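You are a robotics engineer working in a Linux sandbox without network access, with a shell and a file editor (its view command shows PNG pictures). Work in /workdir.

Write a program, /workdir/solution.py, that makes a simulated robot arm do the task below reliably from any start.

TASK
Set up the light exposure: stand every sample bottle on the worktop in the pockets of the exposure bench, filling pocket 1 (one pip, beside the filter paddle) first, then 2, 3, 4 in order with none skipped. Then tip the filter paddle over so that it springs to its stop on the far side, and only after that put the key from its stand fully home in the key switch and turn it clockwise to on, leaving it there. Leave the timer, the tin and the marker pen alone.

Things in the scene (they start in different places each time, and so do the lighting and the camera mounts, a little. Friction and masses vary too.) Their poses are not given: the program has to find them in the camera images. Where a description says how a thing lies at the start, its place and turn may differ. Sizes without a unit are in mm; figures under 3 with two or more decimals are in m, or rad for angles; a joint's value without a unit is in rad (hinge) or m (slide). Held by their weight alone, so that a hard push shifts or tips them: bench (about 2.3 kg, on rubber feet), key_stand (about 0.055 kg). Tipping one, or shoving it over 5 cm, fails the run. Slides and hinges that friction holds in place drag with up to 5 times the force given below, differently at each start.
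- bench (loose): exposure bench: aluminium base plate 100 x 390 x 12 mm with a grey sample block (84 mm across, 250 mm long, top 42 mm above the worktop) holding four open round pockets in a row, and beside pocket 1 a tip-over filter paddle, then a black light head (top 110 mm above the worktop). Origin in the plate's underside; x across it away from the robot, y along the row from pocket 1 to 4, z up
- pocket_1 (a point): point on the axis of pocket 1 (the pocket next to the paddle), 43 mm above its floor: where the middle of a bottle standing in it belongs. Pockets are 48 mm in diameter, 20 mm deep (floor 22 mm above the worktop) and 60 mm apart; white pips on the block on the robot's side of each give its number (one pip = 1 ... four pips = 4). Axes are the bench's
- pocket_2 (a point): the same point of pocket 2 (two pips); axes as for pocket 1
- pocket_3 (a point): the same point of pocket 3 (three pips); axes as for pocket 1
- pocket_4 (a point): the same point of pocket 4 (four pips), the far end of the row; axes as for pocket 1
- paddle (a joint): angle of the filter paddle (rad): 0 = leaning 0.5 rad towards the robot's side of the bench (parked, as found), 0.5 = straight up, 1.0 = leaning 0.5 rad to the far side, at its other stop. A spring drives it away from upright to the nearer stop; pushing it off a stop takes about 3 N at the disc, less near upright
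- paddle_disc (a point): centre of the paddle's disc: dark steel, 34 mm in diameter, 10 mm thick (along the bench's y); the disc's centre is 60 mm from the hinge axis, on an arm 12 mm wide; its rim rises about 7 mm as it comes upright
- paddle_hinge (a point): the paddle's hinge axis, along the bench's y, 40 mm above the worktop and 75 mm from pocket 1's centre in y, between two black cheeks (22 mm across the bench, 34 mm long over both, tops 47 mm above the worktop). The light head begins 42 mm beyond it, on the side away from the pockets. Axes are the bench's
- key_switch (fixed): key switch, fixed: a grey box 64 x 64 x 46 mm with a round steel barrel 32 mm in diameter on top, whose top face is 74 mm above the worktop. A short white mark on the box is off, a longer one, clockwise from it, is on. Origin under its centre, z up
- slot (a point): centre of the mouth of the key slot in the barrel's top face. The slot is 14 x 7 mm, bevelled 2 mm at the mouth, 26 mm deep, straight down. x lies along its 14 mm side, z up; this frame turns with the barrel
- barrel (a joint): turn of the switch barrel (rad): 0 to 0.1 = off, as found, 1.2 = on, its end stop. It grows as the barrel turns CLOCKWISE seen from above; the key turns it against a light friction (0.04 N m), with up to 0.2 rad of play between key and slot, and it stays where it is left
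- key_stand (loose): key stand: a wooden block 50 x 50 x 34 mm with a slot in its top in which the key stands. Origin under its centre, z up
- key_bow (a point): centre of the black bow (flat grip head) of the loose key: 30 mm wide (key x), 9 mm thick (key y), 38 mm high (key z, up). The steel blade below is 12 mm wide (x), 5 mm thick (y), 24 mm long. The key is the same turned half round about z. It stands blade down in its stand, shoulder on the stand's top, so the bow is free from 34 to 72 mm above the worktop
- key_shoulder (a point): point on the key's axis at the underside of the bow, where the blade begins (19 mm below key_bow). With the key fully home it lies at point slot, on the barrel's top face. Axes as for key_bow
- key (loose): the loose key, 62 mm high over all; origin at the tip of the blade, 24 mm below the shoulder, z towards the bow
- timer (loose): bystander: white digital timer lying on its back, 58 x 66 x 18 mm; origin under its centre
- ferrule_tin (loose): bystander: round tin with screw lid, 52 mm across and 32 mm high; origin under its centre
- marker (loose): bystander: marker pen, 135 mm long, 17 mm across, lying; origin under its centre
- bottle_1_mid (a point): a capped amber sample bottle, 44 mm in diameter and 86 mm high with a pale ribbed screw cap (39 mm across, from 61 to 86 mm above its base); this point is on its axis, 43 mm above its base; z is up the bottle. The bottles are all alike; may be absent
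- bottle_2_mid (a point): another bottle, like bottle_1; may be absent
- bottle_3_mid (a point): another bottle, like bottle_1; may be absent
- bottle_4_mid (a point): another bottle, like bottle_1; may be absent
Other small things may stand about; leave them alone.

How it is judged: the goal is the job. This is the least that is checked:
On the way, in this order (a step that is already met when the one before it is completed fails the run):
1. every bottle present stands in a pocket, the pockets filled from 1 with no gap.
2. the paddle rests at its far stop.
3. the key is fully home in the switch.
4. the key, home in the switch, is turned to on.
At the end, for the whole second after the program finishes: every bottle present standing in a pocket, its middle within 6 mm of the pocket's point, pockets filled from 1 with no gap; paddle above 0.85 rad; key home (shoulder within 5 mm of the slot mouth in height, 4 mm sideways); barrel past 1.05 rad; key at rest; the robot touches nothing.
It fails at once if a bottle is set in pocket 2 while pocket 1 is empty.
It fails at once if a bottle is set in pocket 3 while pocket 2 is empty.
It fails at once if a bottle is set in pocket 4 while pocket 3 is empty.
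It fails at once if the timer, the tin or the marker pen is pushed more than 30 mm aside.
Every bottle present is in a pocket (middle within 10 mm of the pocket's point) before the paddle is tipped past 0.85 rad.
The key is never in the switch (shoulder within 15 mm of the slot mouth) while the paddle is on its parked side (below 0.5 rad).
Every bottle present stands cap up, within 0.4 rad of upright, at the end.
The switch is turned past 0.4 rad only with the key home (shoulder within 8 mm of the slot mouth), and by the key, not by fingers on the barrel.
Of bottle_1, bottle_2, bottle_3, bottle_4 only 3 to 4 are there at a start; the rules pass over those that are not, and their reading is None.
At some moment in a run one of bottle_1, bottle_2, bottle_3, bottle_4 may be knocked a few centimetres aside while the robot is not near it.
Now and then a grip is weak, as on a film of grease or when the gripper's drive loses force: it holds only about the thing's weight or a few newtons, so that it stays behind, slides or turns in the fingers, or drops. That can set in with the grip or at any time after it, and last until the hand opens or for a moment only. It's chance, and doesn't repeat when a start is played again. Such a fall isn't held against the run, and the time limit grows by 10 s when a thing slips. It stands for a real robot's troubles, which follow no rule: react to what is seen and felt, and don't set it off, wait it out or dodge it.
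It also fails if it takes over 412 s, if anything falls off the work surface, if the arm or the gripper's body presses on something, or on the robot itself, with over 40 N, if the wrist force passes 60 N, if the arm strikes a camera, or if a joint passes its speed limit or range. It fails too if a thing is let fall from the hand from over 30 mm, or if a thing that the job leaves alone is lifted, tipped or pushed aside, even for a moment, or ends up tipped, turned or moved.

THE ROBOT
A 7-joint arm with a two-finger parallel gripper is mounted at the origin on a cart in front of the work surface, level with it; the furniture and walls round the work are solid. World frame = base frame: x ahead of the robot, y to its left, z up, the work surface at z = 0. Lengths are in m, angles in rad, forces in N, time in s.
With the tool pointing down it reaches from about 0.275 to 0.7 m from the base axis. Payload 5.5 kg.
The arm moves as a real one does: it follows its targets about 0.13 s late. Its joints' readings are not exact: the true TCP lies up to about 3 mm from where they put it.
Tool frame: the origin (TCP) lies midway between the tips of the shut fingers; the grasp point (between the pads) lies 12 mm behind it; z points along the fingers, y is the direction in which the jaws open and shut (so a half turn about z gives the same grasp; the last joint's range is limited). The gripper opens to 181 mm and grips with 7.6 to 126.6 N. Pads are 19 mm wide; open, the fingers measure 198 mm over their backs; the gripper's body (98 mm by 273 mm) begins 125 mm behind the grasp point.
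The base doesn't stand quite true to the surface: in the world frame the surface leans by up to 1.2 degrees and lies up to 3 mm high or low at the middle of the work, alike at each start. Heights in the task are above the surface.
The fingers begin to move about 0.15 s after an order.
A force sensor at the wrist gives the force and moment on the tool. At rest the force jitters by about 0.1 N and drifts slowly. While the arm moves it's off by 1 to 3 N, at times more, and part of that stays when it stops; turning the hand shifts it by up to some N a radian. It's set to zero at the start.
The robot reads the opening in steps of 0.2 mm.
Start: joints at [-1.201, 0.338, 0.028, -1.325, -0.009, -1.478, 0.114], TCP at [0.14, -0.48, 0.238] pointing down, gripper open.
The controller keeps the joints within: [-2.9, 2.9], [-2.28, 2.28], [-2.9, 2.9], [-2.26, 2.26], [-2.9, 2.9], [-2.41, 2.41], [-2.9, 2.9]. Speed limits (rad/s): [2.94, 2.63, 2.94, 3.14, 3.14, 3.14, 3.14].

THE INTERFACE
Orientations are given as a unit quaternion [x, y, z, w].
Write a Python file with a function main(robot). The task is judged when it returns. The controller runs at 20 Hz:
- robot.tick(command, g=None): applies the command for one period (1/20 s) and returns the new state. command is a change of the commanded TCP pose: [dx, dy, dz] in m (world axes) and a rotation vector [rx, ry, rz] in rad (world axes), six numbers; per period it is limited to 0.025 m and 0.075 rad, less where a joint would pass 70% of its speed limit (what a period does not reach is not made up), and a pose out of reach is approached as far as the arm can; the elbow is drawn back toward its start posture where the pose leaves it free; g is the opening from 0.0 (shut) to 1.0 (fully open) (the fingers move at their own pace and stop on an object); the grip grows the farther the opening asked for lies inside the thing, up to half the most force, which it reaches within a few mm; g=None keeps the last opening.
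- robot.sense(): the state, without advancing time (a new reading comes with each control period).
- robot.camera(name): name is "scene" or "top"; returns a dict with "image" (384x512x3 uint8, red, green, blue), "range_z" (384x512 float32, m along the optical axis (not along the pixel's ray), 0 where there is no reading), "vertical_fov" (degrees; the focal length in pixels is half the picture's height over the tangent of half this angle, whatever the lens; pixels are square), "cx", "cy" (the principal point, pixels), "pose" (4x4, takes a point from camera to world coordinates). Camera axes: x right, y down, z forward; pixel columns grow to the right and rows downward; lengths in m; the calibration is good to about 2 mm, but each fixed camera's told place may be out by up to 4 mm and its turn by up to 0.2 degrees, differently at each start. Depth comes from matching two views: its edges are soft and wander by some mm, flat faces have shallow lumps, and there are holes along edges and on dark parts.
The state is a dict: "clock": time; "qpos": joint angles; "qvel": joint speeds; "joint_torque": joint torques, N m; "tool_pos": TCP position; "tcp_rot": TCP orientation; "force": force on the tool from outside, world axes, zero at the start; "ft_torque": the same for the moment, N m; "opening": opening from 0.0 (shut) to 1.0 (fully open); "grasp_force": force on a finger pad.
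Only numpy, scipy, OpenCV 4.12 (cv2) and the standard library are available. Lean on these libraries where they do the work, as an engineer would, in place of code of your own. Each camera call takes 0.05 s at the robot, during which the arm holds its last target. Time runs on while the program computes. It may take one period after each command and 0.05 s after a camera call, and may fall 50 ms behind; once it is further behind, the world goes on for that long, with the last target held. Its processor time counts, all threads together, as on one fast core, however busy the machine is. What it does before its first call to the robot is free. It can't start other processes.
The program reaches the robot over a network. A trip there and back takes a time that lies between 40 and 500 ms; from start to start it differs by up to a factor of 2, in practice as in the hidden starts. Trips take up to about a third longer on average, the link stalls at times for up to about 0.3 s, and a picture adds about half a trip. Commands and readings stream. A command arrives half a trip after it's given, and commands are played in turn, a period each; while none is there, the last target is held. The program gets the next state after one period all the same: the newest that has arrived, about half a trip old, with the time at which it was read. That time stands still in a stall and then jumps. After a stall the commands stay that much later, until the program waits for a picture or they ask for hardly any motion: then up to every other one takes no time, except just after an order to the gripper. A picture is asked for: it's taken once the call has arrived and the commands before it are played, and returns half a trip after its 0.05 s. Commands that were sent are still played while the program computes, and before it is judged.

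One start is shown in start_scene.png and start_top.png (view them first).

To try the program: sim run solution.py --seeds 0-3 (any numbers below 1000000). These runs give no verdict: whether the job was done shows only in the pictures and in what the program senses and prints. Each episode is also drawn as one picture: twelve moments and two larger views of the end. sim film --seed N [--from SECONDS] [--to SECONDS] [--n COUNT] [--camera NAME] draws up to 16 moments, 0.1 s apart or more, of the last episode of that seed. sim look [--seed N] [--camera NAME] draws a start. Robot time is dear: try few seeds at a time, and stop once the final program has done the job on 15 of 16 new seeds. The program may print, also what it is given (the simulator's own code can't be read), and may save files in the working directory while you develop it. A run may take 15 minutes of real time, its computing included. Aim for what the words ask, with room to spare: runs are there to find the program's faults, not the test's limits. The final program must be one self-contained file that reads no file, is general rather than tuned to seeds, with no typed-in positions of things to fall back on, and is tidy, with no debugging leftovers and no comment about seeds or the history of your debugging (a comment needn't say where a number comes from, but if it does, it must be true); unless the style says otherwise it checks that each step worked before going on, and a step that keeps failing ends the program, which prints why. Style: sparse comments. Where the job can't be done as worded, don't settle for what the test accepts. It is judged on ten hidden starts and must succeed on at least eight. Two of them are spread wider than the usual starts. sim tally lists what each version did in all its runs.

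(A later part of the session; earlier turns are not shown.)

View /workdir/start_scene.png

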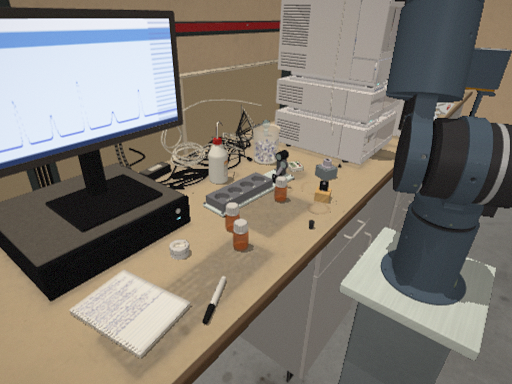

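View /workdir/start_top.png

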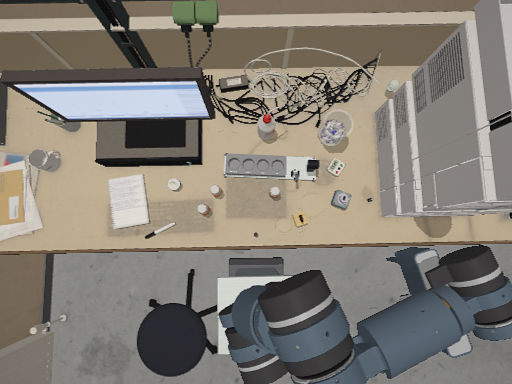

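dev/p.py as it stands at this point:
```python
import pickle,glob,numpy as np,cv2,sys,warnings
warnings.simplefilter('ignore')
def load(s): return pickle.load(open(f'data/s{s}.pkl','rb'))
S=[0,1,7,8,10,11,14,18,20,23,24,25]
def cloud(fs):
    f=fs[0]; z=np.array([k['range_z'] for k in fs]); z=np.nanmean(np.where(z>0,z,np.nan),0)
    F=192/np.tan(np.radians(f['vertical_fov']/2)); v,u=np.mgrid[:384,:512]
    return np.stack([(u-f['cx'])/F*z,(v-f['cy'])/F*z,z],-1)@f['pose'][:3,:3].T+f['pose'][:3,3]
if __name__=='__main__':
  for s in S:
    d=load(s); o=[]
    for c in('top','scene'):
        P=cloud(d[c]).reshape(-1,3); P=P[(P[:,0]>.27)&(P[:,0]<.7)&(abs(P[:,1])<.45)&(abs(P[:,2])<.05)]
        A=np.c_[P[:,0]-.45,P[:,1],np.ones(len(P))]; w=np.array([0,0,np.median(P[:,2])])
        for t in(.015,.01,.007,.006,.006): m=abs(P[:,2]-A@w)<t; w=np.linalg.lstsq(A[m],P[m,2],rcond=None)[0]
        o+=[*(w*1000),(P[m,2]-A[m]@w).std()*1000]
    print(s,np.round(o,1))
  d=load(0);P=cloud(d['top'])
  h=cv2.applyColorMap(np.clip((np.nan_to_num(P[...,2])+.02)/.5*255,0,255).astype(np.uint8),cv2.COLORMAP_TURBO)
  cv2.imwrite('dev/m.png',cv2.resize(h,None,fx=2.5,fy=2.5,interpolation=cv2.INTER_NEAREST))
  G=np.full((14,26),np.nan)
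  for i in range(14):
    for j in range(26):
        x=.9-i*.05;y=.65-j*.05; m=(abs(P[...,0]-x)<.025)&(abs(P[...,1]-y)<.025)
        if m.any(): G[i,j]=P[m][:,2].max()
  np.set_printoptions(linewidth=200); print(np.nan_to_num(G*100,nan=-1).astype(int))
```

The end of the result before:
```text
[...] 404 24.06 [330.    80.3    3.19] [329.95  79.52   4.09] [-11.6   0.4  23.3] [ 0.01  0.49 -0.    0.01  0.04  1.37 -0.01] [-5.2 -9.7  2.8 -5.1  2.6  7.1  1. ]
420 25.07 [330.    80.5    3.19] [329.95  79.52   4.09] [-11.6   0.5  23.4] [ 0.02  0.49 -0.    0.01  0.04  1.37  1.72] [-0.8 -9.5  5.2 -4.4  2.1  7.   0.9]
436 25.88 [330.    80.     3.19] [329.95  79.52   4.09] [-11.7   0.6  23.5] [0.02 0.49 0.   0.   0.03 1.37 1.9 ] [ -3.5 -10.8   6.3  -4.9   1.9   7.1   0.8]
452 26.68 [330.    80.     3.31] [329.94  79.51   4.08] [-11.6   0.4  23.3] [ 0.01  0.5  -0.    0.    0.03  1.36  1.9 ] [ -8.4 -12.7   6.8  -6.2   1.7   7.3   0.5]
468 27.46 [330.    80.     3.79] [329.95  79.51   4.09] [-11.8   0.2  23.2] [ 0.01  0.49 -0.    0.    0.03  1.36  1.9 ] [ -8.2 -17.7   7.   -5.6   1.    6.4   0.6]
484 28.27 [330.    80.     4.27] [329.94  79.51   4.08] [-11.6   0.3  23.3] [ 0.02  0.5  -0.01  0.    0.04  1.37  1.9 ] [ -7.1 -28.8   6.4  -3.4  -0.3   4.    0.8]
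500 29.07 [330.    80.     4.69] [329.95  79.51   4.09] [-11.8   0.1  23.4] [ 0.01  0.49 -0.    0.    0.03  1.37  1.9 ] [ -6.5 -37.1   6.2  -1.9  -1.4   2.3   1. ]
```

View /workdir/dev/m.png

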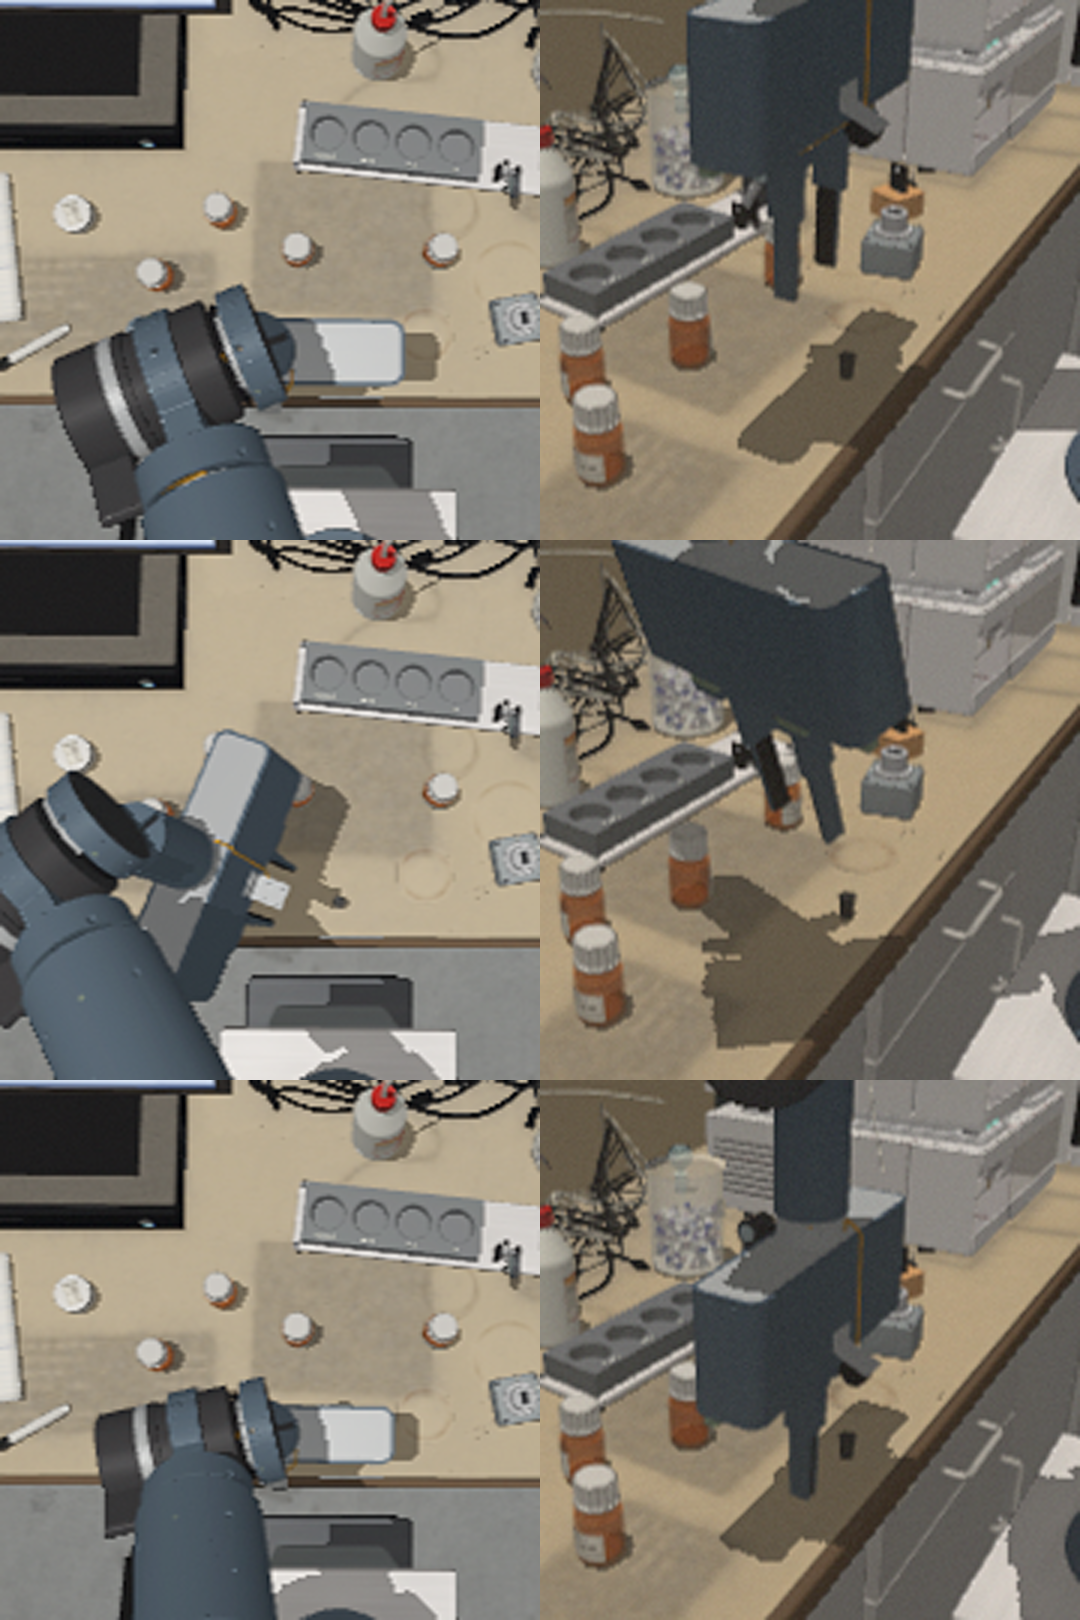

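```bash
cd /workdir; cat > dev/o.py <<'E'
from p import *
# orthographic views at given height for geometry measurement
def ortho(d,c,z,x0,y0,W,H,res=.0005,yaw=0):
    f=d[c][0]; im=np.mean([k['image'] for k in d[c]],0).astype(np.float32)
    r,cc=np.mgrid[:H,:W]; a=(H/2-r)*res; b=(W/2-cc)*res
    X=x0+a*np.cos(yaw)-b*np.sin(yaw);Y=y0+a*np.sin(yaw)+b*np.cos(yaw)
    P=np.stack([X,Y,z-.004*(X-.45)+.0085*Y],-1); Q=(P-f['pose'][:3,3])@f['pose'][:3,:3]; F=192/np.tan(np.radians(f['vertical_fov']/2))
    return cv2.remap(im,(Q[...,0]/Q[...,2]*F+f['cx']).astype('f4'),(Q[...,1]/Q[...,2]*F+f['cy']).astype('f4'),cv2.INTER_LANCZOS4)[...,::-1]
if __name__=='__main__':
  o=[]
  for s in (0,10,24):
    d=load(s); o.append(ortho(d,'top',.042,.46,-.13,1700,600))
    P=cloud(d['top']); m=(P[...,2]>.2)&(P[...,2]<.7)&(P[...,1]<-.4)&(P[...,0]>.3)&(P[...,0]<.8)
    Q=P[m]; print([ (round(x,2),np.percentile(Q[abs(Q[:,0]-x)<.02,1],[98,50]).round(3).tolist()) for x in np.arange(.34,.72,.05) if (abs(Q[:,0]-x)<.02).sum()>10])
  cv2.imwrite('dev/m.png',np.vstack(o))
E
python3 dev/o.py
```

View /workdir/dev/m.png

```text
[(np.float64(0.39), [-0.516, -0.532]), (np.float64(0.44), [-0.516, -0.522]), (np.float64(0.49), [-0.516, -0.523]), (np.float64(0.54), [-0.516, -0.521]), (np.float64(0.59), [-0.518, -0.523]), (np.float64(0.64), [-0.518, -0.523]), (np.float64(0.69), [-0.52, -0.523])]
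[(np.float64(0.39), [-0.519, -0.543]), (np.float64(0.44), [-0.52, -0.524]), (np.float64(0.49), [-0.52, -0.526]), (np.float64(0.54), [-0.518, -0.525]), (np.float64(0.59), [-0.52, -0.527]), (np.float64(0.64), [-0.522, -0.526]), (np.float64(0.69), [-0.518, -0.528])]
[(np.float64(0.39), [-0.519, -0.533]), (np.float64(0.44), [-0.517, -0.524]), (np.float64(0.49), [-0.52, -0.525]), (np.float64(0.54), [-0.519, -0.524]), (np.float64(0.59), [-0.52, -0.524]), (np.float64(0.64), [-0.52, -0.524]), (np.float64(0.69), [-0.521, -0.524])]
[ WARN:0@1.162] global loadsave.cpp:1063 imwrite_ Unsupported depth image for selected encoder is fallbacked to CV_8U.
```

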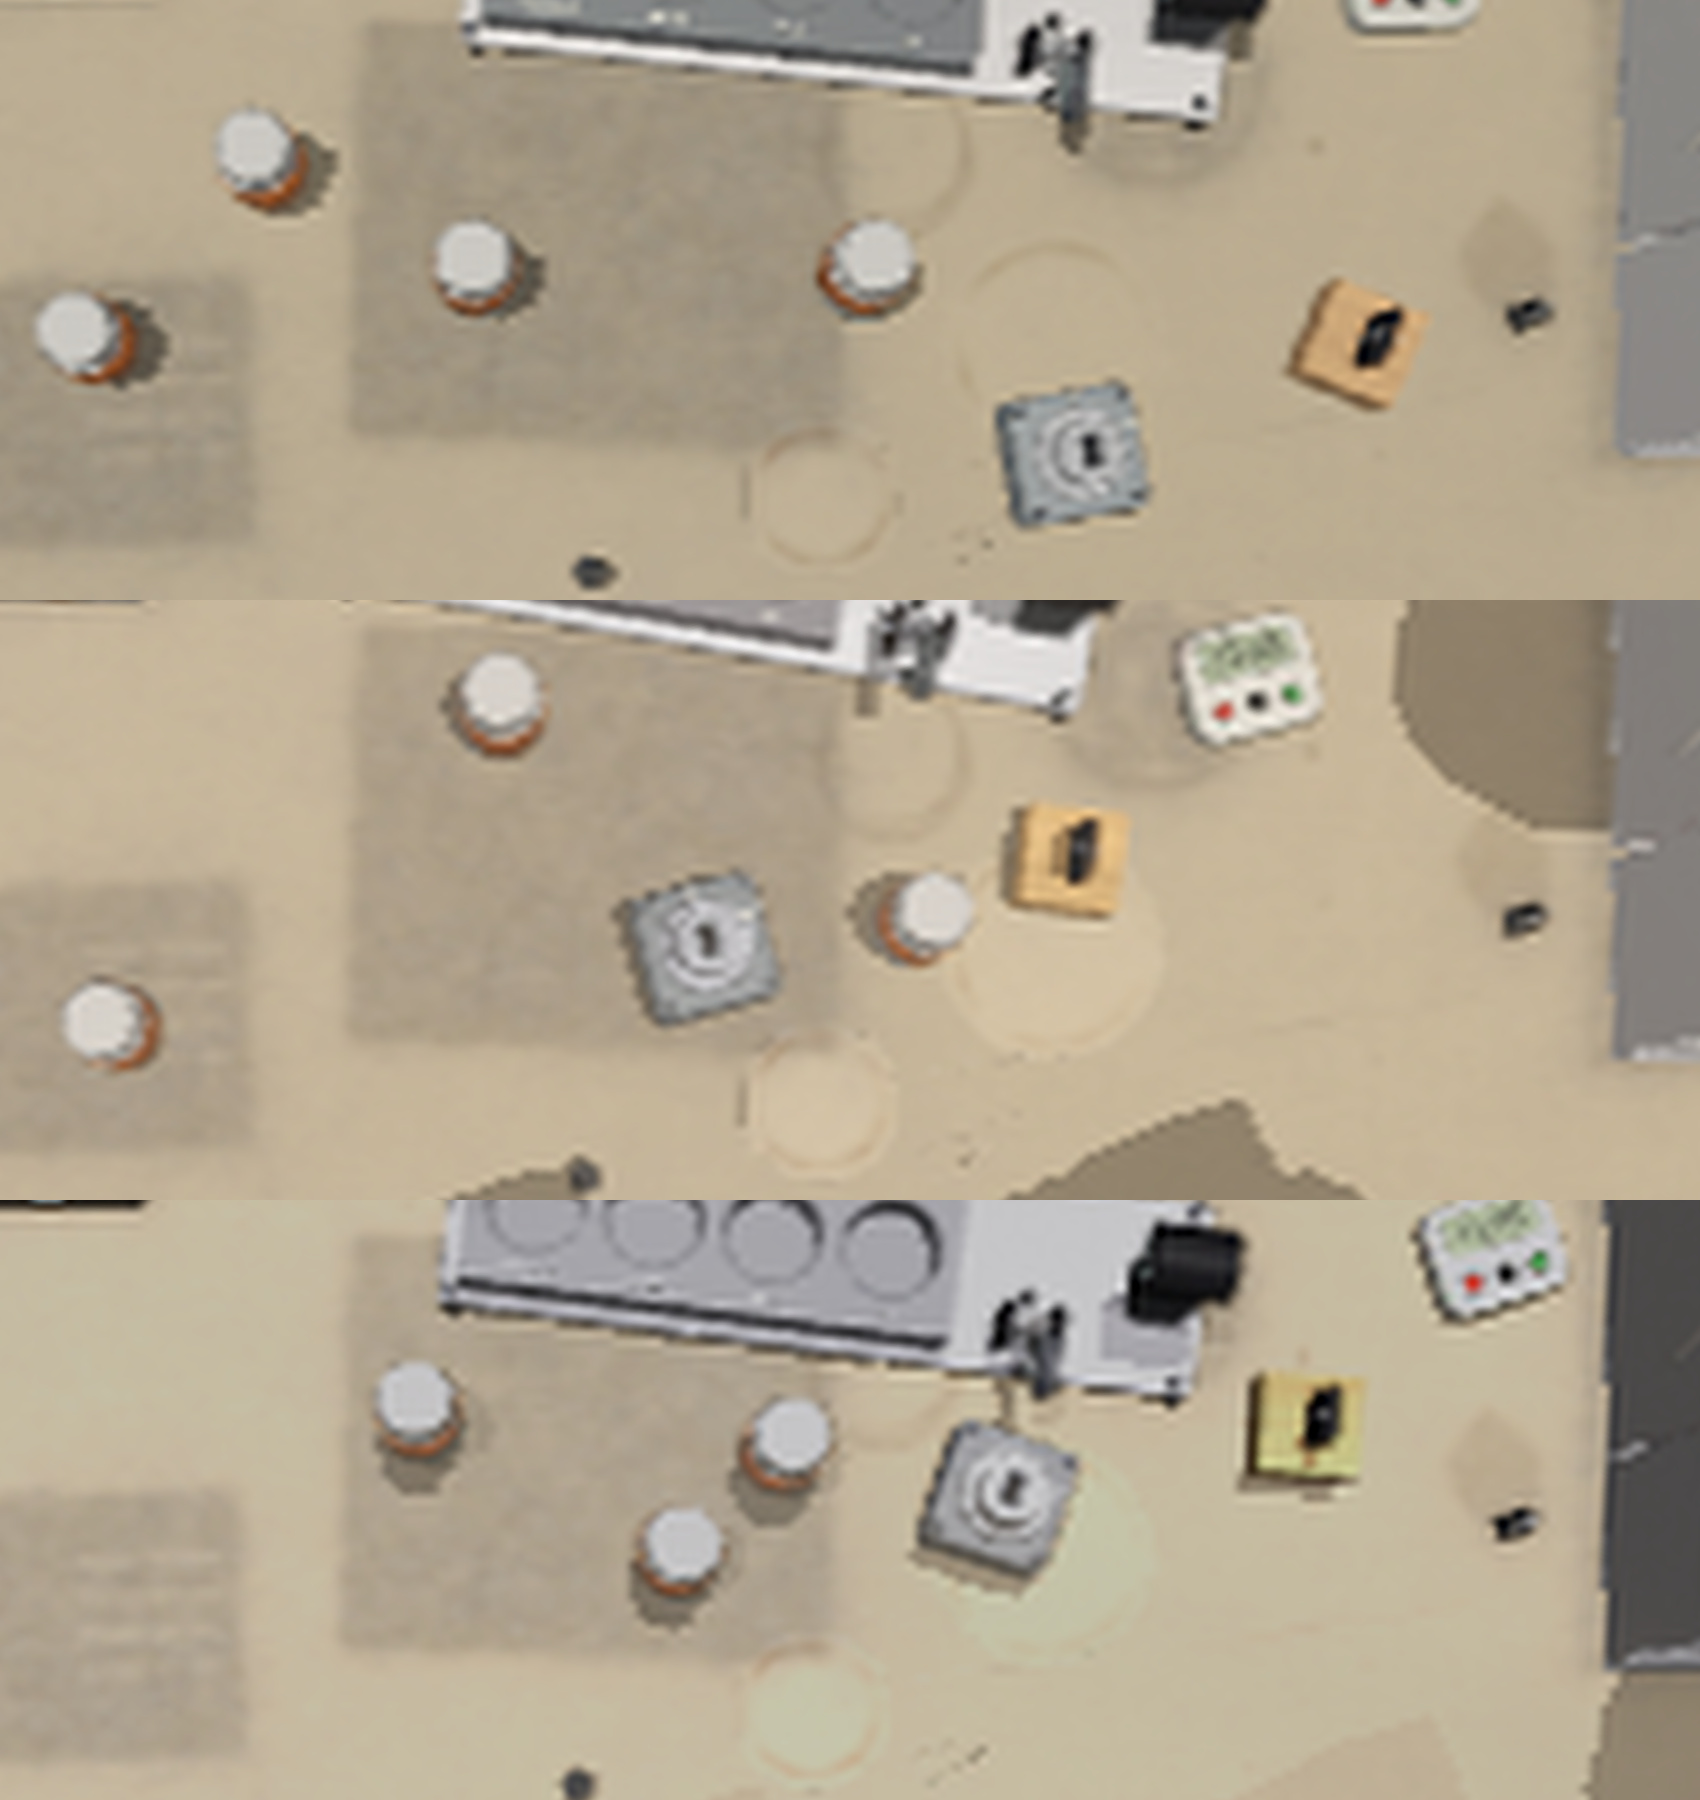

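```bash
cd /workdir; cat > dev/a_vision.py <<'E'
"""Sets up the light exposure: bottles into the pockets, paddle over, key in and turned on.

All poses are in the worktop frame (the base frame levelled on the worktop), in m and rad.
"""
from collections import namedtuple

import cv2
import numpy as np
from scipy import ndimage, optimize
from scipy.spatial.transform import Rotation

cv2.setNumThreads(1)

UP = np.array([0.0, 0.0, 1.0])
BOTTLE_R, BOTTLE_H, CAP_R, CAP_BASE = 0.022, 0.086, 0.0195, 0.061
BLOCK_TOP, POCKET_FLOOR = 0.042, 0.022
POCKET_Y = (-0.09, -0.03, 0.03, 0.09)  # from the centre of the sample block
HINGE_X, HINGE_Y = -0.027, POCKET_Y[0] - 0.075
BARREL_R, BARREL_TOP, STAND_TOP, BLADE, BOW_H = 0.016, 0.074, 0.034, 0.024, 0.038

CELL = 0.003
GRID_X, GRID_Y = np.meshgrid(np.arange(0.24, 0.87, CELL), np.arange(-0.69, 0.69, CELL), indexing="ij")
GRID = np.stack([GRID_X, GRID_Y], -1)
WORK = (GRID_X > 0.27) & (GRID_X < 0.72) & (np.hypot(GRID_X, GRID_Y) < 0.74)


class Failure(Exception):
    pass


def heading(yaw):
    return np.array([np.cos(yaw), np.sin(yaw), 0.0])


def wrap(angle, period=2 * np.pi):
    return (angle + period / 2) % period - period / 2


def at(xy, z):
    return np.array([xy[0], xy[1], z])


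def placed(pose, points):
    """Points of a thing standing at pose = (x, y, yaw)."""
    return Rotation.from_euler("z", pose[2]).apply(points) + at(pose, 0.0)


def local(pose, xy):
    c, s = np.cos(pose[2]), np.sin(pose[2])
    dx, dy = xy[..., 0] - pose[0], xy[..., 1] - pose[1]
    return c * dx + s * dy, c * dy - s * dx


def near(xy, radius):
    return np.hypot(GRID_X - xy[0], GRID_Y - xy[1]) < radius


# ---------------------------------------------------------------- pictures

class View:
    """The mean of a few frames from one camera, with its point cloud."""

    def __init__(self, frames, level=Rotation.identity()):
        first = frames[0]
        self.image = np.mean([f["image"] for f in frames], 0, dtype=np.float32)
        ranges = np.array([f["range_z"] for f in frames])
        count = (ranges > 0).sum(0)
        self.depth = np.where(count > 0, ranges.sum(0) / np.maximum(count, 1), np.nan)
        self.focal = self.depth.shape[0] / 2 / np.tan(np.radians(first["vertical_fov"]) / 2)
        self.centre = np.array([first["cx"], first["cy"]])
        self.axes = level.as_matrix() @ first["pose"][:3, :3]
        self.eye = level.apply(first["pose"][:3, 3])
        v, u = np.indices(self.depth.shape)
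        rays = np.stack([u - first["cx"], v - first["cy"], np.full(u.shape, self.focal)], -1) / self.focal
        rays = rays @ self.axes.T
        self.slope, height = worktop_plane(self.eye + rays * self.depth[..., None])
        self.depth *= self.eye[2] / (self.eye[2] - height)  # the depth scale is off; the worktop is z = 0
        self.cloud = self.eye + rays * self.depth[..., None]

    def project(self, points):
        p = (points - self.eye) @ self.axes
        return p[..., :2] / p[..., 2:] * self.focal + self.centre

    def colour(self, points):
        uv = self.project(np.asarray(points)).astype(np.float32)
        out = cv2.remap(self.image, uv.reshape(-1, uv.shape[-2], 2), None, cv2.INTER_LINEAR)
        return out.reshape(*uv.shape[:-1], 3)

    def height_map(self):
        """Highest point in each grid cell; what is hidden takes the nearest height seen."""
        p = self.cloud[np.isfinite(self.depth)]
        index = np.rint((p[:, :2] - GRID[0, 0]) / CELL).astype(int)
        ok = ((index >= 0) & (index < GRID_X.shape)).all(1)
        top = np.full(GRID_X.shape, -np.inf, np.float32)
        np.maximum.at(top, tuple(index[ok].T), p[ok, 2].astype(np.float32))
        nearest = ndimage.distance_transform_edt(np.isinf(top), return_distances=False, return_indices=True)
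        return top[tuple(nearest)]


def worktop_plane(cloud):
    """Slope of the worktop and its height at the middle of the work."""
    p = cloud[::2, ::2].reshape(-1, 3)
    p = p[(p[:, 0] > 0.28) & (p[:, 0] < 0.7) & (abs(p[:, 1]) < 0.45) & (abs(p[:, 2]) < 0.05)]
    a = np.c_[p[:, 0] - 0.45, p[:, 1], np.ones(len(p))]
    plane = np.array([0.0, 0.0, np.median(p[:, 2])])
    for band in (0.015, 0.01, 0.007, 0.006, 0.006):
        on = abs(p[:, 2] - a @ plane) < band
        plane = np.linalg.lstsq(a[on], p[on, 2], rcond=None)[0]
    return plane[:2], plane[2]


def match_heights(heights, shape, size, yaws, allowed):
    """Poses (x, y, yaw) where the heights are like shape(x, y): their rms error for each cell."""
    n = int(size / CELL)
    offsets = np.stack(np.mgrid[-n:n + 1, -n:n + 1] * CELL, -1)
    source = np.pad(np.clip(heights, 0.0, 0.13), n, mode="edge")
    errors = []
    for yaw in yaws:
        model = shape(*local((0, 0, yaw), offsets)).astype(np.float32)
        known = np.isfinite(model).astype(np.float32)
        model = np.nan_to_num(model)
        square = cv2.matchTemplate(source, model, cv2.TM_SQDIFF, mask=known) / known.sum()
        errors.append(np.sqrt(abs(square)))
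    return np.where(allowed, np.min(errors, 0), np.inf), np.asarray(yaws)[np.argmin(errors, 0)]


def best_match(errors, yaws):
    cell = np.unravel_index(errors.argmin(), errors.shape)
    return np.array([*GRID[cell], yaws[cell]]), errors[cell]


def box(x, y, width, length):
    return (abs(x) < width / 2) & (abs(y) < length / 2)


def bench_shape(x, y):
    pocket = np.min([np.hypot(x, y - p) for p in POCKET_Y], 0) < 0.021
    return np.select([pocket, box(x, y, 0.084, 0.25), box(x, y + 0.23, 0.03, 0.03), box(x, y, 0.12, 0.28)],
                     [POCKET_FLOOR, BLOCK_TOP, 0.105, 0.008], np.nan)


def switch_shape(x, y):
    return np.select([np.hypot(x, y) < 0.015, box(x, y, 0.062, 0.062), box(x, y, 0.072, 0.072),
                      box(x, y, 0.09, 0.09)], [0.07, 0.047, np.nan, 0.0], np.nan)


def stand_shape(x, y):
    return np.select([np.hypot(x, y) < 0.015, box(x, y, 0.048, 0.048), box(x, y, 0.058, 0.058),
                      box(x, y, 0.076, 0.076)], [np.nan, STAND_TOP, np.nan, 0.0], np.nan)


# Models for the fine fit are lists of flat faces, far ones first; each face gets a colour of its own.

def circle(radius, z, y=0.0, n=24):
    a = np.arange(n) * 2 * np.pi / n
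    return np.c_[radius * np.cos(a), y + radius * np.sin(a), np.full(n, z)]


def rectangle(width, length, z, y=0.0):
    return np.array([[sx * width / 2, y + sy * length / 2, z] for sx, sy in ((1, 1), (-1, 1), (-1, -1), (1, -1))])


def prism(top, bottom, eye, sides=4):
    """The sides that face the eye, then the top."""
    step = len(top) // sides
    faces = []
    for i in range(sides):
        edge = top[np.arange(i * step, (i + 1) * step + 1) % len(top)]
        outward = np.cross(np.diff(edge, axis=0), UP)
        if (np.sum(outward * (eye - edge[1:]), 1) > 0).any():
            faces.append(np.vstack([edge, edge[::-1] * (1, 1, 0) + bottom * UP]))
    return faces + [top]


def ground(z, sectors, y=0.0):
    rim = circle(0.3, z, y, sectors)
    return [np.array([(0, y, z), a, b]) for a, b in zip(rim, np.roll(rim, 1, 0))]


def bottle_model(eye, base):
    return (ground(base, 8) + prism(circle(BOTTLE_R, base + 0.057), base, eye)
            + prism(circle(CAP_R, base + BOTTLE_H), base + CAP_BASE, eye, 6))


def switch_model(eye):
    return (ground(0.0, 8) + prism(rectangle(0.064, 0.064, 0.046), 0.0, eye)
            + prism(circle(0.021, 0.052), 0.046, eye) + prism(circle(BARREL_R, BARREL_TOP), 0.052, eye)
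            + [rectangle(0.016, 0.009, BARREL_TOP)])


def bow_model(eye, shoulder):
    bow = prism(rectangle(0.03, 0.009, shoulder + BOW_H), shoulder, eye)
    return [cv2.convexHull(np.vstack(bow)[:, :2].astype(np.float32))] and bow


def stand_model(eye):
    return ground(0.0, 8) + prism(rectangle(0.05, 0.05, STAND_TOP), 0.0, eye) + bow_model(eye, STAND_TOP)


def bench_model(eye):
    faces = ground(0.0, 12) + prism(rectangle(0.1, 0.39, 0.012, -0.06), 0.0, eye)
    faces += prism(rectangle(0.084, 0.25, BLOCK_TOP), 0.012, eye)
    for y in POCKET_Y:
        rim = circle(0.024, BLOCK_TOP, y)
        floor = circle(0.024, POCKET_FLOOR, y)
        floor += (eye - floor) * (BLOCK_TOP - POCKET_FLOOR) / (eye[2] - POCKET_FLOOR)
        _, seen = cv2.intersectConvexConvex(*(1000 * p[:, :2].astype(np.float32) for p in (rim, floor)))
        faces += [rim, np.c_[seen[:, 0] / 1000, np.full(len(seen), BLOCK_TOP)]]
    return faces


def fit_model(view, model, pose, outline, turns=True):
    """Refines pose = (x, y, yaw) by drawing the model and comparing it with the picture inside outline."""
    fine = 8
    pose = np.array(pose, float)
    for _ in range(2):
        faces = model(at(local(pose, view.eye), view.eye[2]))
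        corners, splits = np.vstack(faces), np.cumsum([len(f) for f in faces])[:-1]
        border = np.rint(view.project(placed(pose, outline))).astype(np.int32)
        u, v, w, h = np.add(cv2.boundingRect(border), (-1, -1, 2, 2))
        inside = cv2.fillPoly(np.zeros((h, w), np.uint8), [(border - (u, v)).astype(np.int32)], 1).ravel() > 0
        seen = view.image[v:v + h, u:u + w].reshape(-1, 3)[inside]
        rows, columns = np.indices((h * fine, w * fine)) // fine
        slots = (rows * w + columns) * len(faces)
        scale = np.array([0.001, 0.001, 0.001 / np.linalg.norm(outline[:, :2], axis=1).mean()])

        def misfit(step):
            moved = pose + np.append(step, 0.0)[:3] * scale
            uv = (view.project(placed(moved, corners)) - (u, v) + 0.5) * fine - 0.5
            labels = np.zeros(slots.shape, np.uint8)
            for i, face in enumerate(np.split(np.rint(uv * 16).astype(np.int32), splits)):
                cv2.fillPoly(labels, [face], i, shift=4)
            cover = np.bincount((slots + labels).ravel(), minlength=h * w * len(faces)) / fine ** 2
            cover = cv2.GaussianBlur(cover.reshape(h, w, -1), (3, 3), 0.45).reshape(h * w, -1)[inside]
            centred = seen - seen.mean(0)
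            colours = np.linalg.solve(cover.T @ cover + 0.05 * np.eye(len(faces)), cover.T @ centred)
            return (cover @ colours - centred).ravel()

        unit = np.eye(3 if turns else 2)
        result = optimize.least_squares(
            misfit, 0 * unit[0], lambda s: np.transpose([misfit(s + d) - misfit(s - d) for d in 0.5 * unit]),
            loss="soft_l1", f_scale=8.0, x_scale=3.0, xtol=0.01, ftol=1e-3, max_nfev=10)
        pose = pose + np.append(result.x, 0.0)[:3] * scale
    return pose, result.cost / len(seen)


def fit_square(view, model, pose, outline):
    """As fit_model, for a square thing that carries an oblong one."""
    fits = [fit_model(view, model, pose + (0, 0, turn), outline) for turn in (0.0, np.pi / 2)]
    pose = min(fits, key=lambda fit: fit[1])[0]
    return np.array([*pose[:2], wrap(pose[2], np.pi)])
E
cat > dev/t1.py <<'E'
from p import load,S
from a_vision import *
import time
def ortho(v,pose,z,W,H,res=.0005):
    r,c=np.mgrid[:H,:W]; P=np.stack([(H/2-r)*res,(W/2-c)*res,0*r+z],-1)
    uv=v.project(placed(pose,P.reshape(-1,3))).reshape(H,W,2).astype('f4')
    return np.clip(cv2.remap(v.image,uv,None,cv2.INTER_LANCZOS4),0,255)[...,::-1].astype('u1').copy()
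rows=[];B=[];SW=[];ST=[]
for s in S:
    d=load(s); sl=(View(d['top']).slope+View(d['scene']).slope)/2
    level=Rotation.align_vectors([UP],[[-sl[0],-sl[1],1]])[0]
    t=time.time(); v=View(d['top'],level); H=v.height_map(); t1=time.time()
    b,eb=best_match(*match_heights(H,bench_shape,.26,np.arange(-1.2,1.21,.08),WORK)); t2=time.time()
    b2,cb=fit_model(v,bench_model,b,rectangle(.104,.275,.042)); t3=time.time()
    w,ew=best_match(*match_heights(H,switch_shape,.065,np.arange(-.75,.8,.15),WORK))
    w2=fit_square(v,switch_model,w,rectangle(.08,.08,.046))
    e,y=match_heights(H,stand_shape,.055,np.arange(-.75,.8,.15),WORK&~near(w,.06))
    dark=ndimage.uniform_filter(v.colour(np.dstack([GRID,0*GRID_X+.06])).mean(-1),3)<.55*ndimage.uniform_filter(v.colour(np.dstack([GRID,0*GRID_X+.034])).mean(-1),15)
    k,ek=best_match(np.where(ndimage.binary_dilation(dark,iterations=2),e,np.inf),y)
    k2=fit_square(v,stand_model,k,rectangle(.064,.064,.034)); t4=time.time()
    print(s,np.round([eb,ew,ek],4),b2.round(3),(b2-b).round(3),w2.round(3),(w2-w).round(3),k2.round(3),(k2-k).round(3),np.diff([t,t1,t2,t3,t4]).round(2))
    B.append(ortho(v,b2,.042,1100,260));SW.append(ortho(v,w2,.074,180,180));ST.append(ortho(v,k2,.034,180,180))
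    for y in POCKET_Y: cv2.circle(B[-1],(int(550-y*2000),130),48,(0,0,255))
    cv2.rectangle(B[-1],(300,46),(800,214),(0,0,255)); cv2.circle(B[-1],(int(550-HINGE_Y*2000),int(130-HINGE_X*2000)),3,(0,0,255))
    cv2.circle(SW[-1],(90,90),32,(0,0,255));cv2.rectangle(SW[-1],(83,76),(97,104),(0,0,255));cv2.rectangle(ST[-1],(40,40),(140,140),(0,0,255))
cv2.imwrite('dev/m.png',np.vstack([np.hstack([b[:,250:] for b in B[i:i+2]]) for i in range(0,12,2)]))
cv2.imwrite('dev/m2.png',np.vstack([np.hstack(a) for a in (SW[:6],SW[6:],ST[:6],ST[6:])]))
E
python3 dev/t1.py
```

View /workdir/dev/m.png

View /workdir/dev/m2.png

```text
0 [0.0091 0.0102 0.0077] [ 0.633 -0.074 -0.102] [-0.     0.001 -0.022] [ 0.383 -0.244  0.197] [-0.001  0.002 -0.103] [ 0.439 -0.392 -0.448] [-0.002  0.001  0.002] [0.05 1.12 0.07 0.89]
1 [0.0093 0.0098 0.0075] [0.582 0.022 0.176] [-0.003  0.001  0.016] [ 0.437 -0.15   0.24 ] [-0.001  0.003  0.09 ] [ 0.461 -0.309  0.085] [-0.001  0.003 -0.065] [0.04 1.   0.08 0.9 ]
7 [0.0084 0.0097 0.0066] [0.57  0.172 0.312] [-0.     0.001 -0.008] [ 0.389 -0.271  0.276] [ 0.002  0.002 -0.024] [ 0.41  -0.396 -0.178] [-0.001  0.003  0.122] [0.04 0.99 0.11 0.86]
8 [0.0096 0.0097 0.0068] [ 0.631  0.011 -0.289] [-0.005  0.002  0.031] [ 0.45  -0.359 -0.026] [-0.003  0.001  0.124] [ 0.407 -0.182  0.359] [-0.001  0.001  0.059] [0.05 1.03 0.13 0.96]
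10 [0.0093 0.0098 0.0074] [ 0.653 -0.007 -0.175] [-0.001  0.002 -0.015] [ 0.438 -0.057  0.277] [-0.    -0.    -0.023] [ 0.483 -0.243 -0.107] [-0.     0.003 -0.107] [0.04 0.99 0.09 0.89]
11 [0.0103 0.0093 0.007 ] [ 0.574  0.084 -0.051] [-0.002  0.003  0.029] [ 0.482 -0.38   0.162] [0.002 0.001 0.012] [ 0.433 -0.213  0.097] [ 0.001 -0.     0.097] [0.04 0.97 0.09 0.95]
14 [0.0088 0.0106 0.0069] [ 0.606 -0.062 -0.098] [ 0.     0.004 -0.018] [ 0.46  -0.39   0.186] [-0.002  0.003  0.036] [ 0.401 -0.248  1.177] [-0.01  -0.002  1.477] [0.04 0.95 0.09 0.9 ]
18 [0.0138 0.0094 0.0068] [ 0.653  0.029 -0.461] [0.002 0.008 0.019] [ 0.538 -0.419  0.082] [-0.002  0.007 -0.068] [ 0.471 -0.298  0.178] [0.    0.002 0.028] [0.05 1.   0.13 0.92]
20 [0.009  0.0099 0.0081] [ 0.613 -0.022 -0.114] [ 0.001 -0.001 -0.034] [ 0.468 -0.39   0.444] [-0.003  0.003 -0.006] [ 0.436 -0.224 -0.219] [ 0.001  0.001 -0.069] [0.04 1.05 0.15 1.29]
23 [0.0097 0.0101 0.0065] [0.611 0.013 0.042] [-0.001  0.004 -0.038] [ 0.427 -0.147 -0.225] [0.001 0.003 0.075] [ 0.467 -0.275 -0.141] [-0.004  0.001 -0.141] [0.04 1.13 0.1  1.06]
24 [0.0096 0.0096 0.0079] [ 0.598 -0.061 -0.129] [ 0.001  0.002 -0.049] [ 0.463 -0.207 -0.324] [-0.002  0.003 -0.024] [ 0.499 -0.363 -0.101] [-0.002  0.003 -0.251] [0.04 1.15 0.13 0.97]
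25 [0.0086 0.0101 0.0076] [0.584 0.052 0.388] [-0.001  0.001 -0.012] [ 0.51  -0.222  0.246] [-0.003  0.003 -0.054] [ 0.54  -0.368  0.283] [ 0.     0.004 -0.017] [0.05 1.2  0.14 1.05]
```

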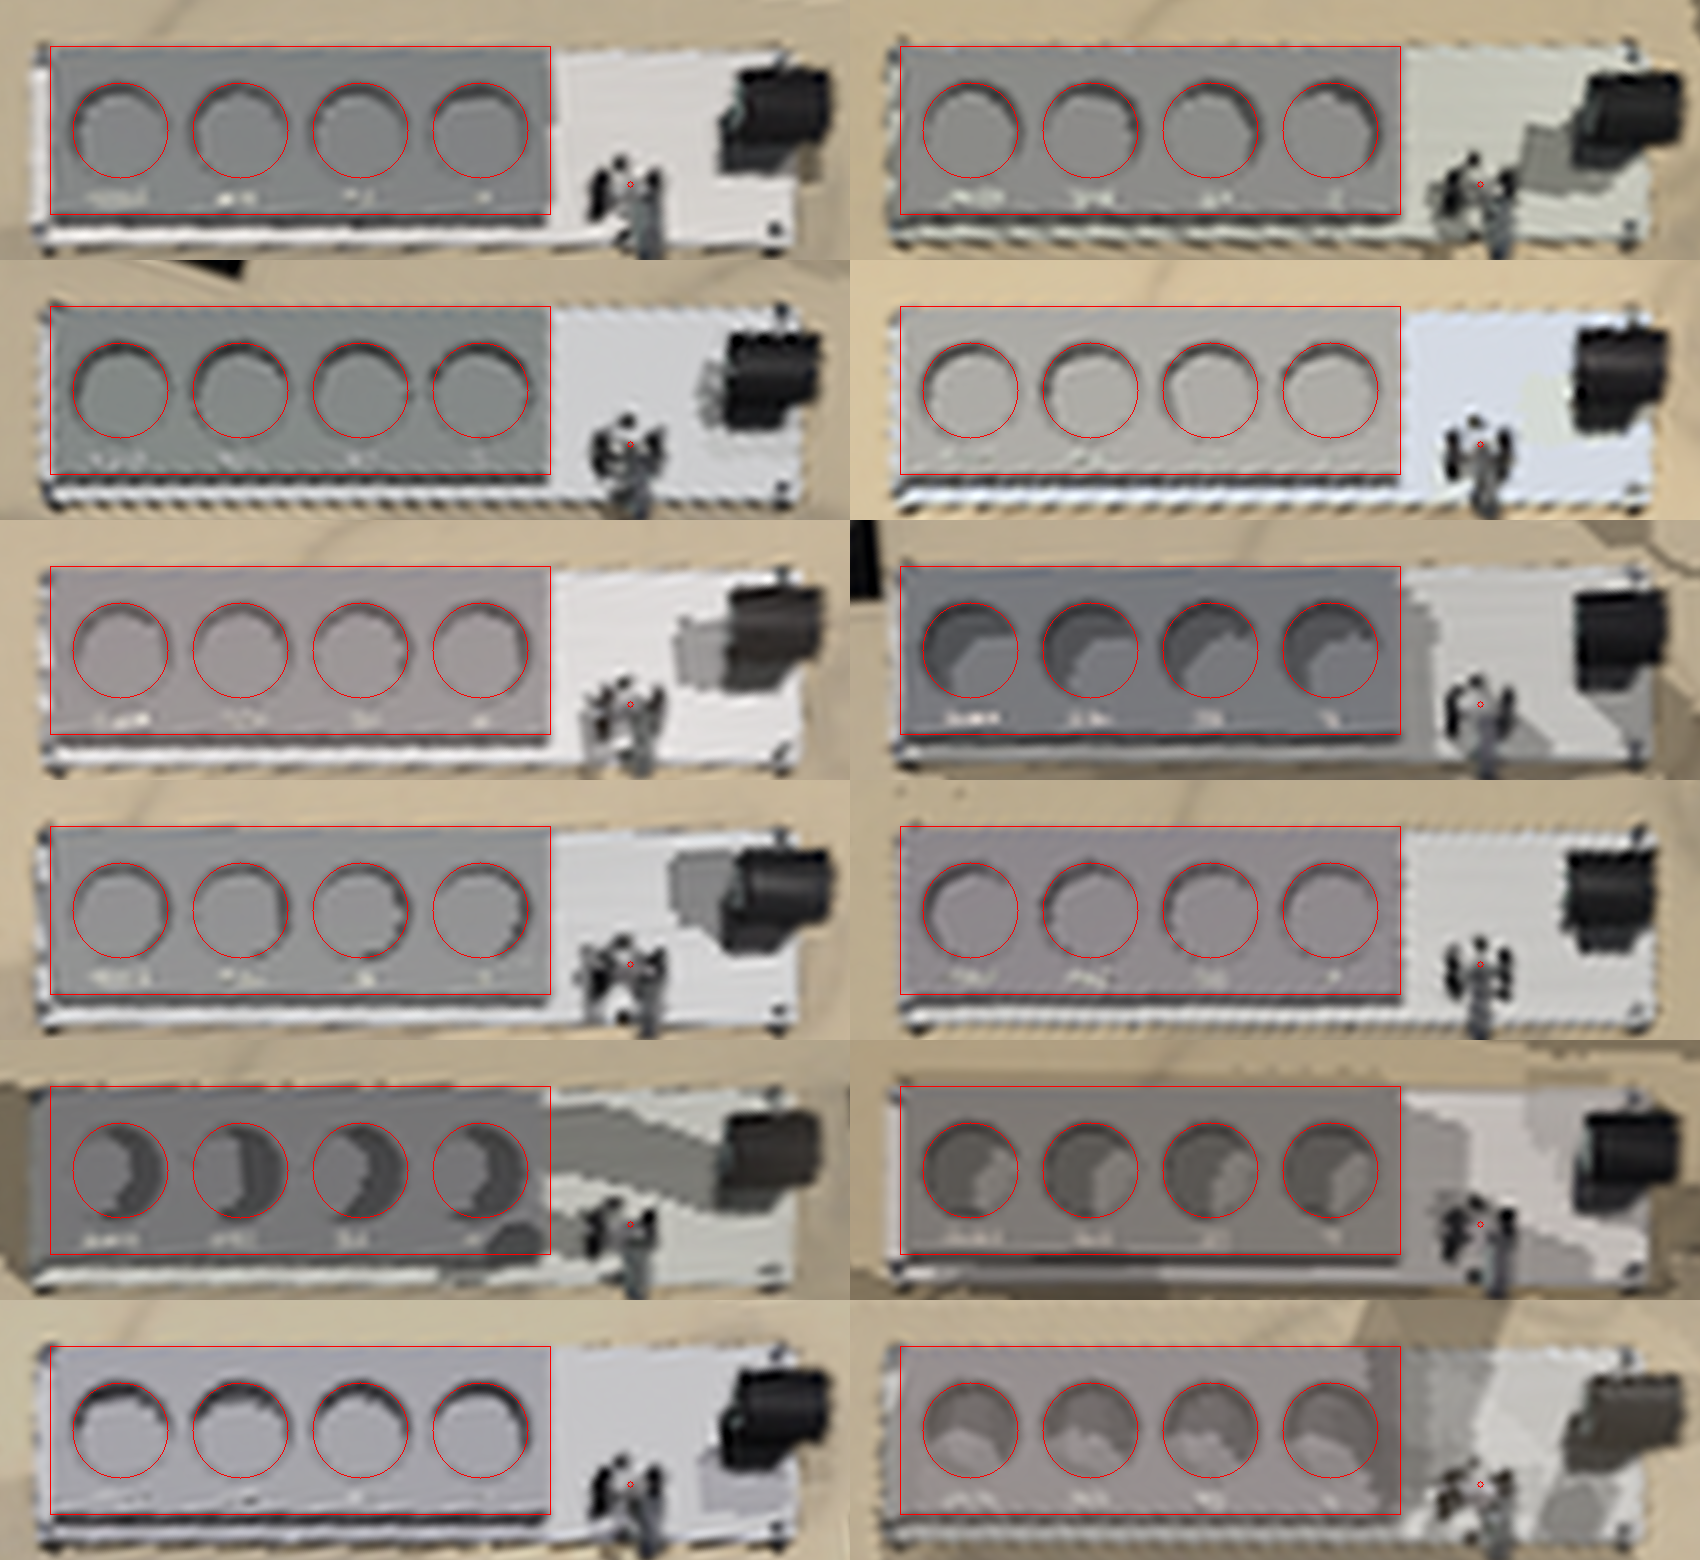

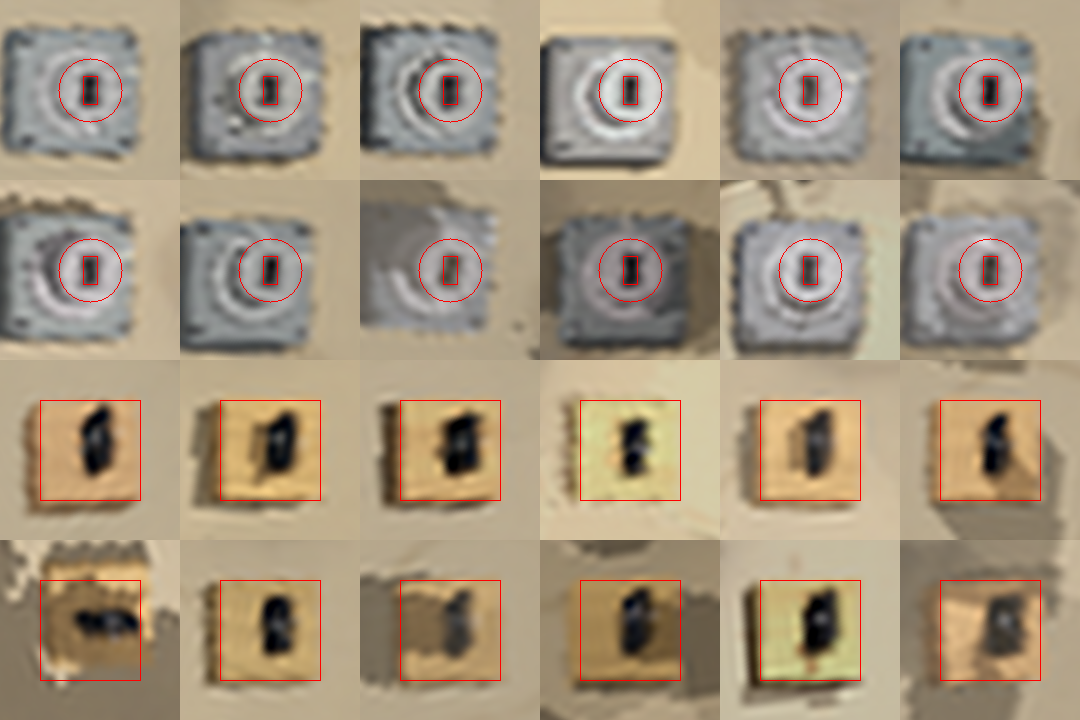

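```bash
cd /workdir; cat > dev/fk.py <<'E'
import pickle,numpy as np
from scipy.spatial.transform import Rotation as R
from scipy.optimize import least_squares
import itertools
log,pics=pickle.load(open('data/k.pkl','rb'))
Q=np.array([l[2]['qpos'] for l in log[:300:3]]);P=np.array([l[2]['tool_pos'] for l in log[:300:3]]);O=R.from_quat([l[2]['tcp_rot'] for l in log[:300:3]])
def chain(sg):
    r=R.identity(len(Q));out=[]
    for i in range(7): r=r*R.from_euler('zy'[i%2],Q[:,i]*sg[i]);out.append(r)
    return out
best=[]
for sg in itertools.product((1,-1),repeat=7):
    e=chain(sg)[-1].inv()*O; best.append(((e*e[0].inv()).magnitude().max(),sg,e[0].as_rotvec()))
best.sort(key=lambda b:b[0]);print(best[:3])
c=chain(best[0][1]); A=np.concatenate([np.tile(np.eye(3),(len(Q),1,1))]+[r.as_matrix() for r in c],2).reshape(-1,24)
x=np.linalg.lstsq(A,P.ravel(),rcond=1e-6)[0];print(x.reshape(8,3).round(4),abs(A@x-P.ravel()).max())
import cv2
from a_vision import *
o=[]
for p in pics:
    v=View([p[0]]);w=View([p[1]]); s=p[2];r=R.from_quat(s['tcp_rot'])
    pts=np.vstack([v.cloud.reshape(-1,3),w.cloud.reshape(-1,3)]);pts=pts[np.isfinite(pts[:,0])&(pts[:,2]>.015)];col=np.r_[v.image.reshape(-1,3),w.image.reshape(-1,3)][np.isfinite(np.r_[v.depth.ravel(),w.depth.ravel()])&(np.r_[v.cloud[...,2].ravel(),w.cloud[...,2].ravel()]>.015)]
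    t=r.inv().apply(pts-s['tool_pos']);m=(abs(t[:,:2])<.25).all(1)&(t[:,2]<.02)&(t[:,2]>-.68);t=t[m]
    ims=[]
    for a in(0,1):
        im=np.full((700,500,3),255,'u1')
        im[::50]=200;im[:,::50]=200
        for q,c_ in zip(t,col[m]): cv2.circle(im,(int(250+q[a]*1000),int(650+q[2]*1000)),1,(c_[::-1]*.8).tolist(),-1)
        ims.append(im)
    o.append(np.hstack(ims))
cv2.imwrite('dev/m.png',np.vstack(o[:2]))
E
python3 dev/fk.py
```

View /workdir/dev/m.png

```text
[(np.float64(6.510961072366564e-16), (1, 1, 1, -1, 1, -1, 1), array([2.26932850e-16, 4.35983562e-17, 3.14159265e+00])), (np.float64(0.34418233062652287), (1, 1, 1, -1, -1, -1, 1), array([-0.00327682, -0.02859326,  3.13976407])), (np.float64(0.5157145422054062), (1, -1, 1, 1, -1, 1, 1), array([0.00644756, 0.02874447, 3.13973949]))]
[[ 0.      0.      0.1608]
 [-0.      0.0499  0.1608]
 [-0.      0.0499  0.2154]
 [-0.     -0.0445  0.2154]
 [-0.     -0.0445  0.1764]
 [ 0.     -0.0319  0.1764]
 [-0.     -0.0319  0.228 ]
 [-0.     -0.      0.228 ]] 6.106226635438361e-16
```

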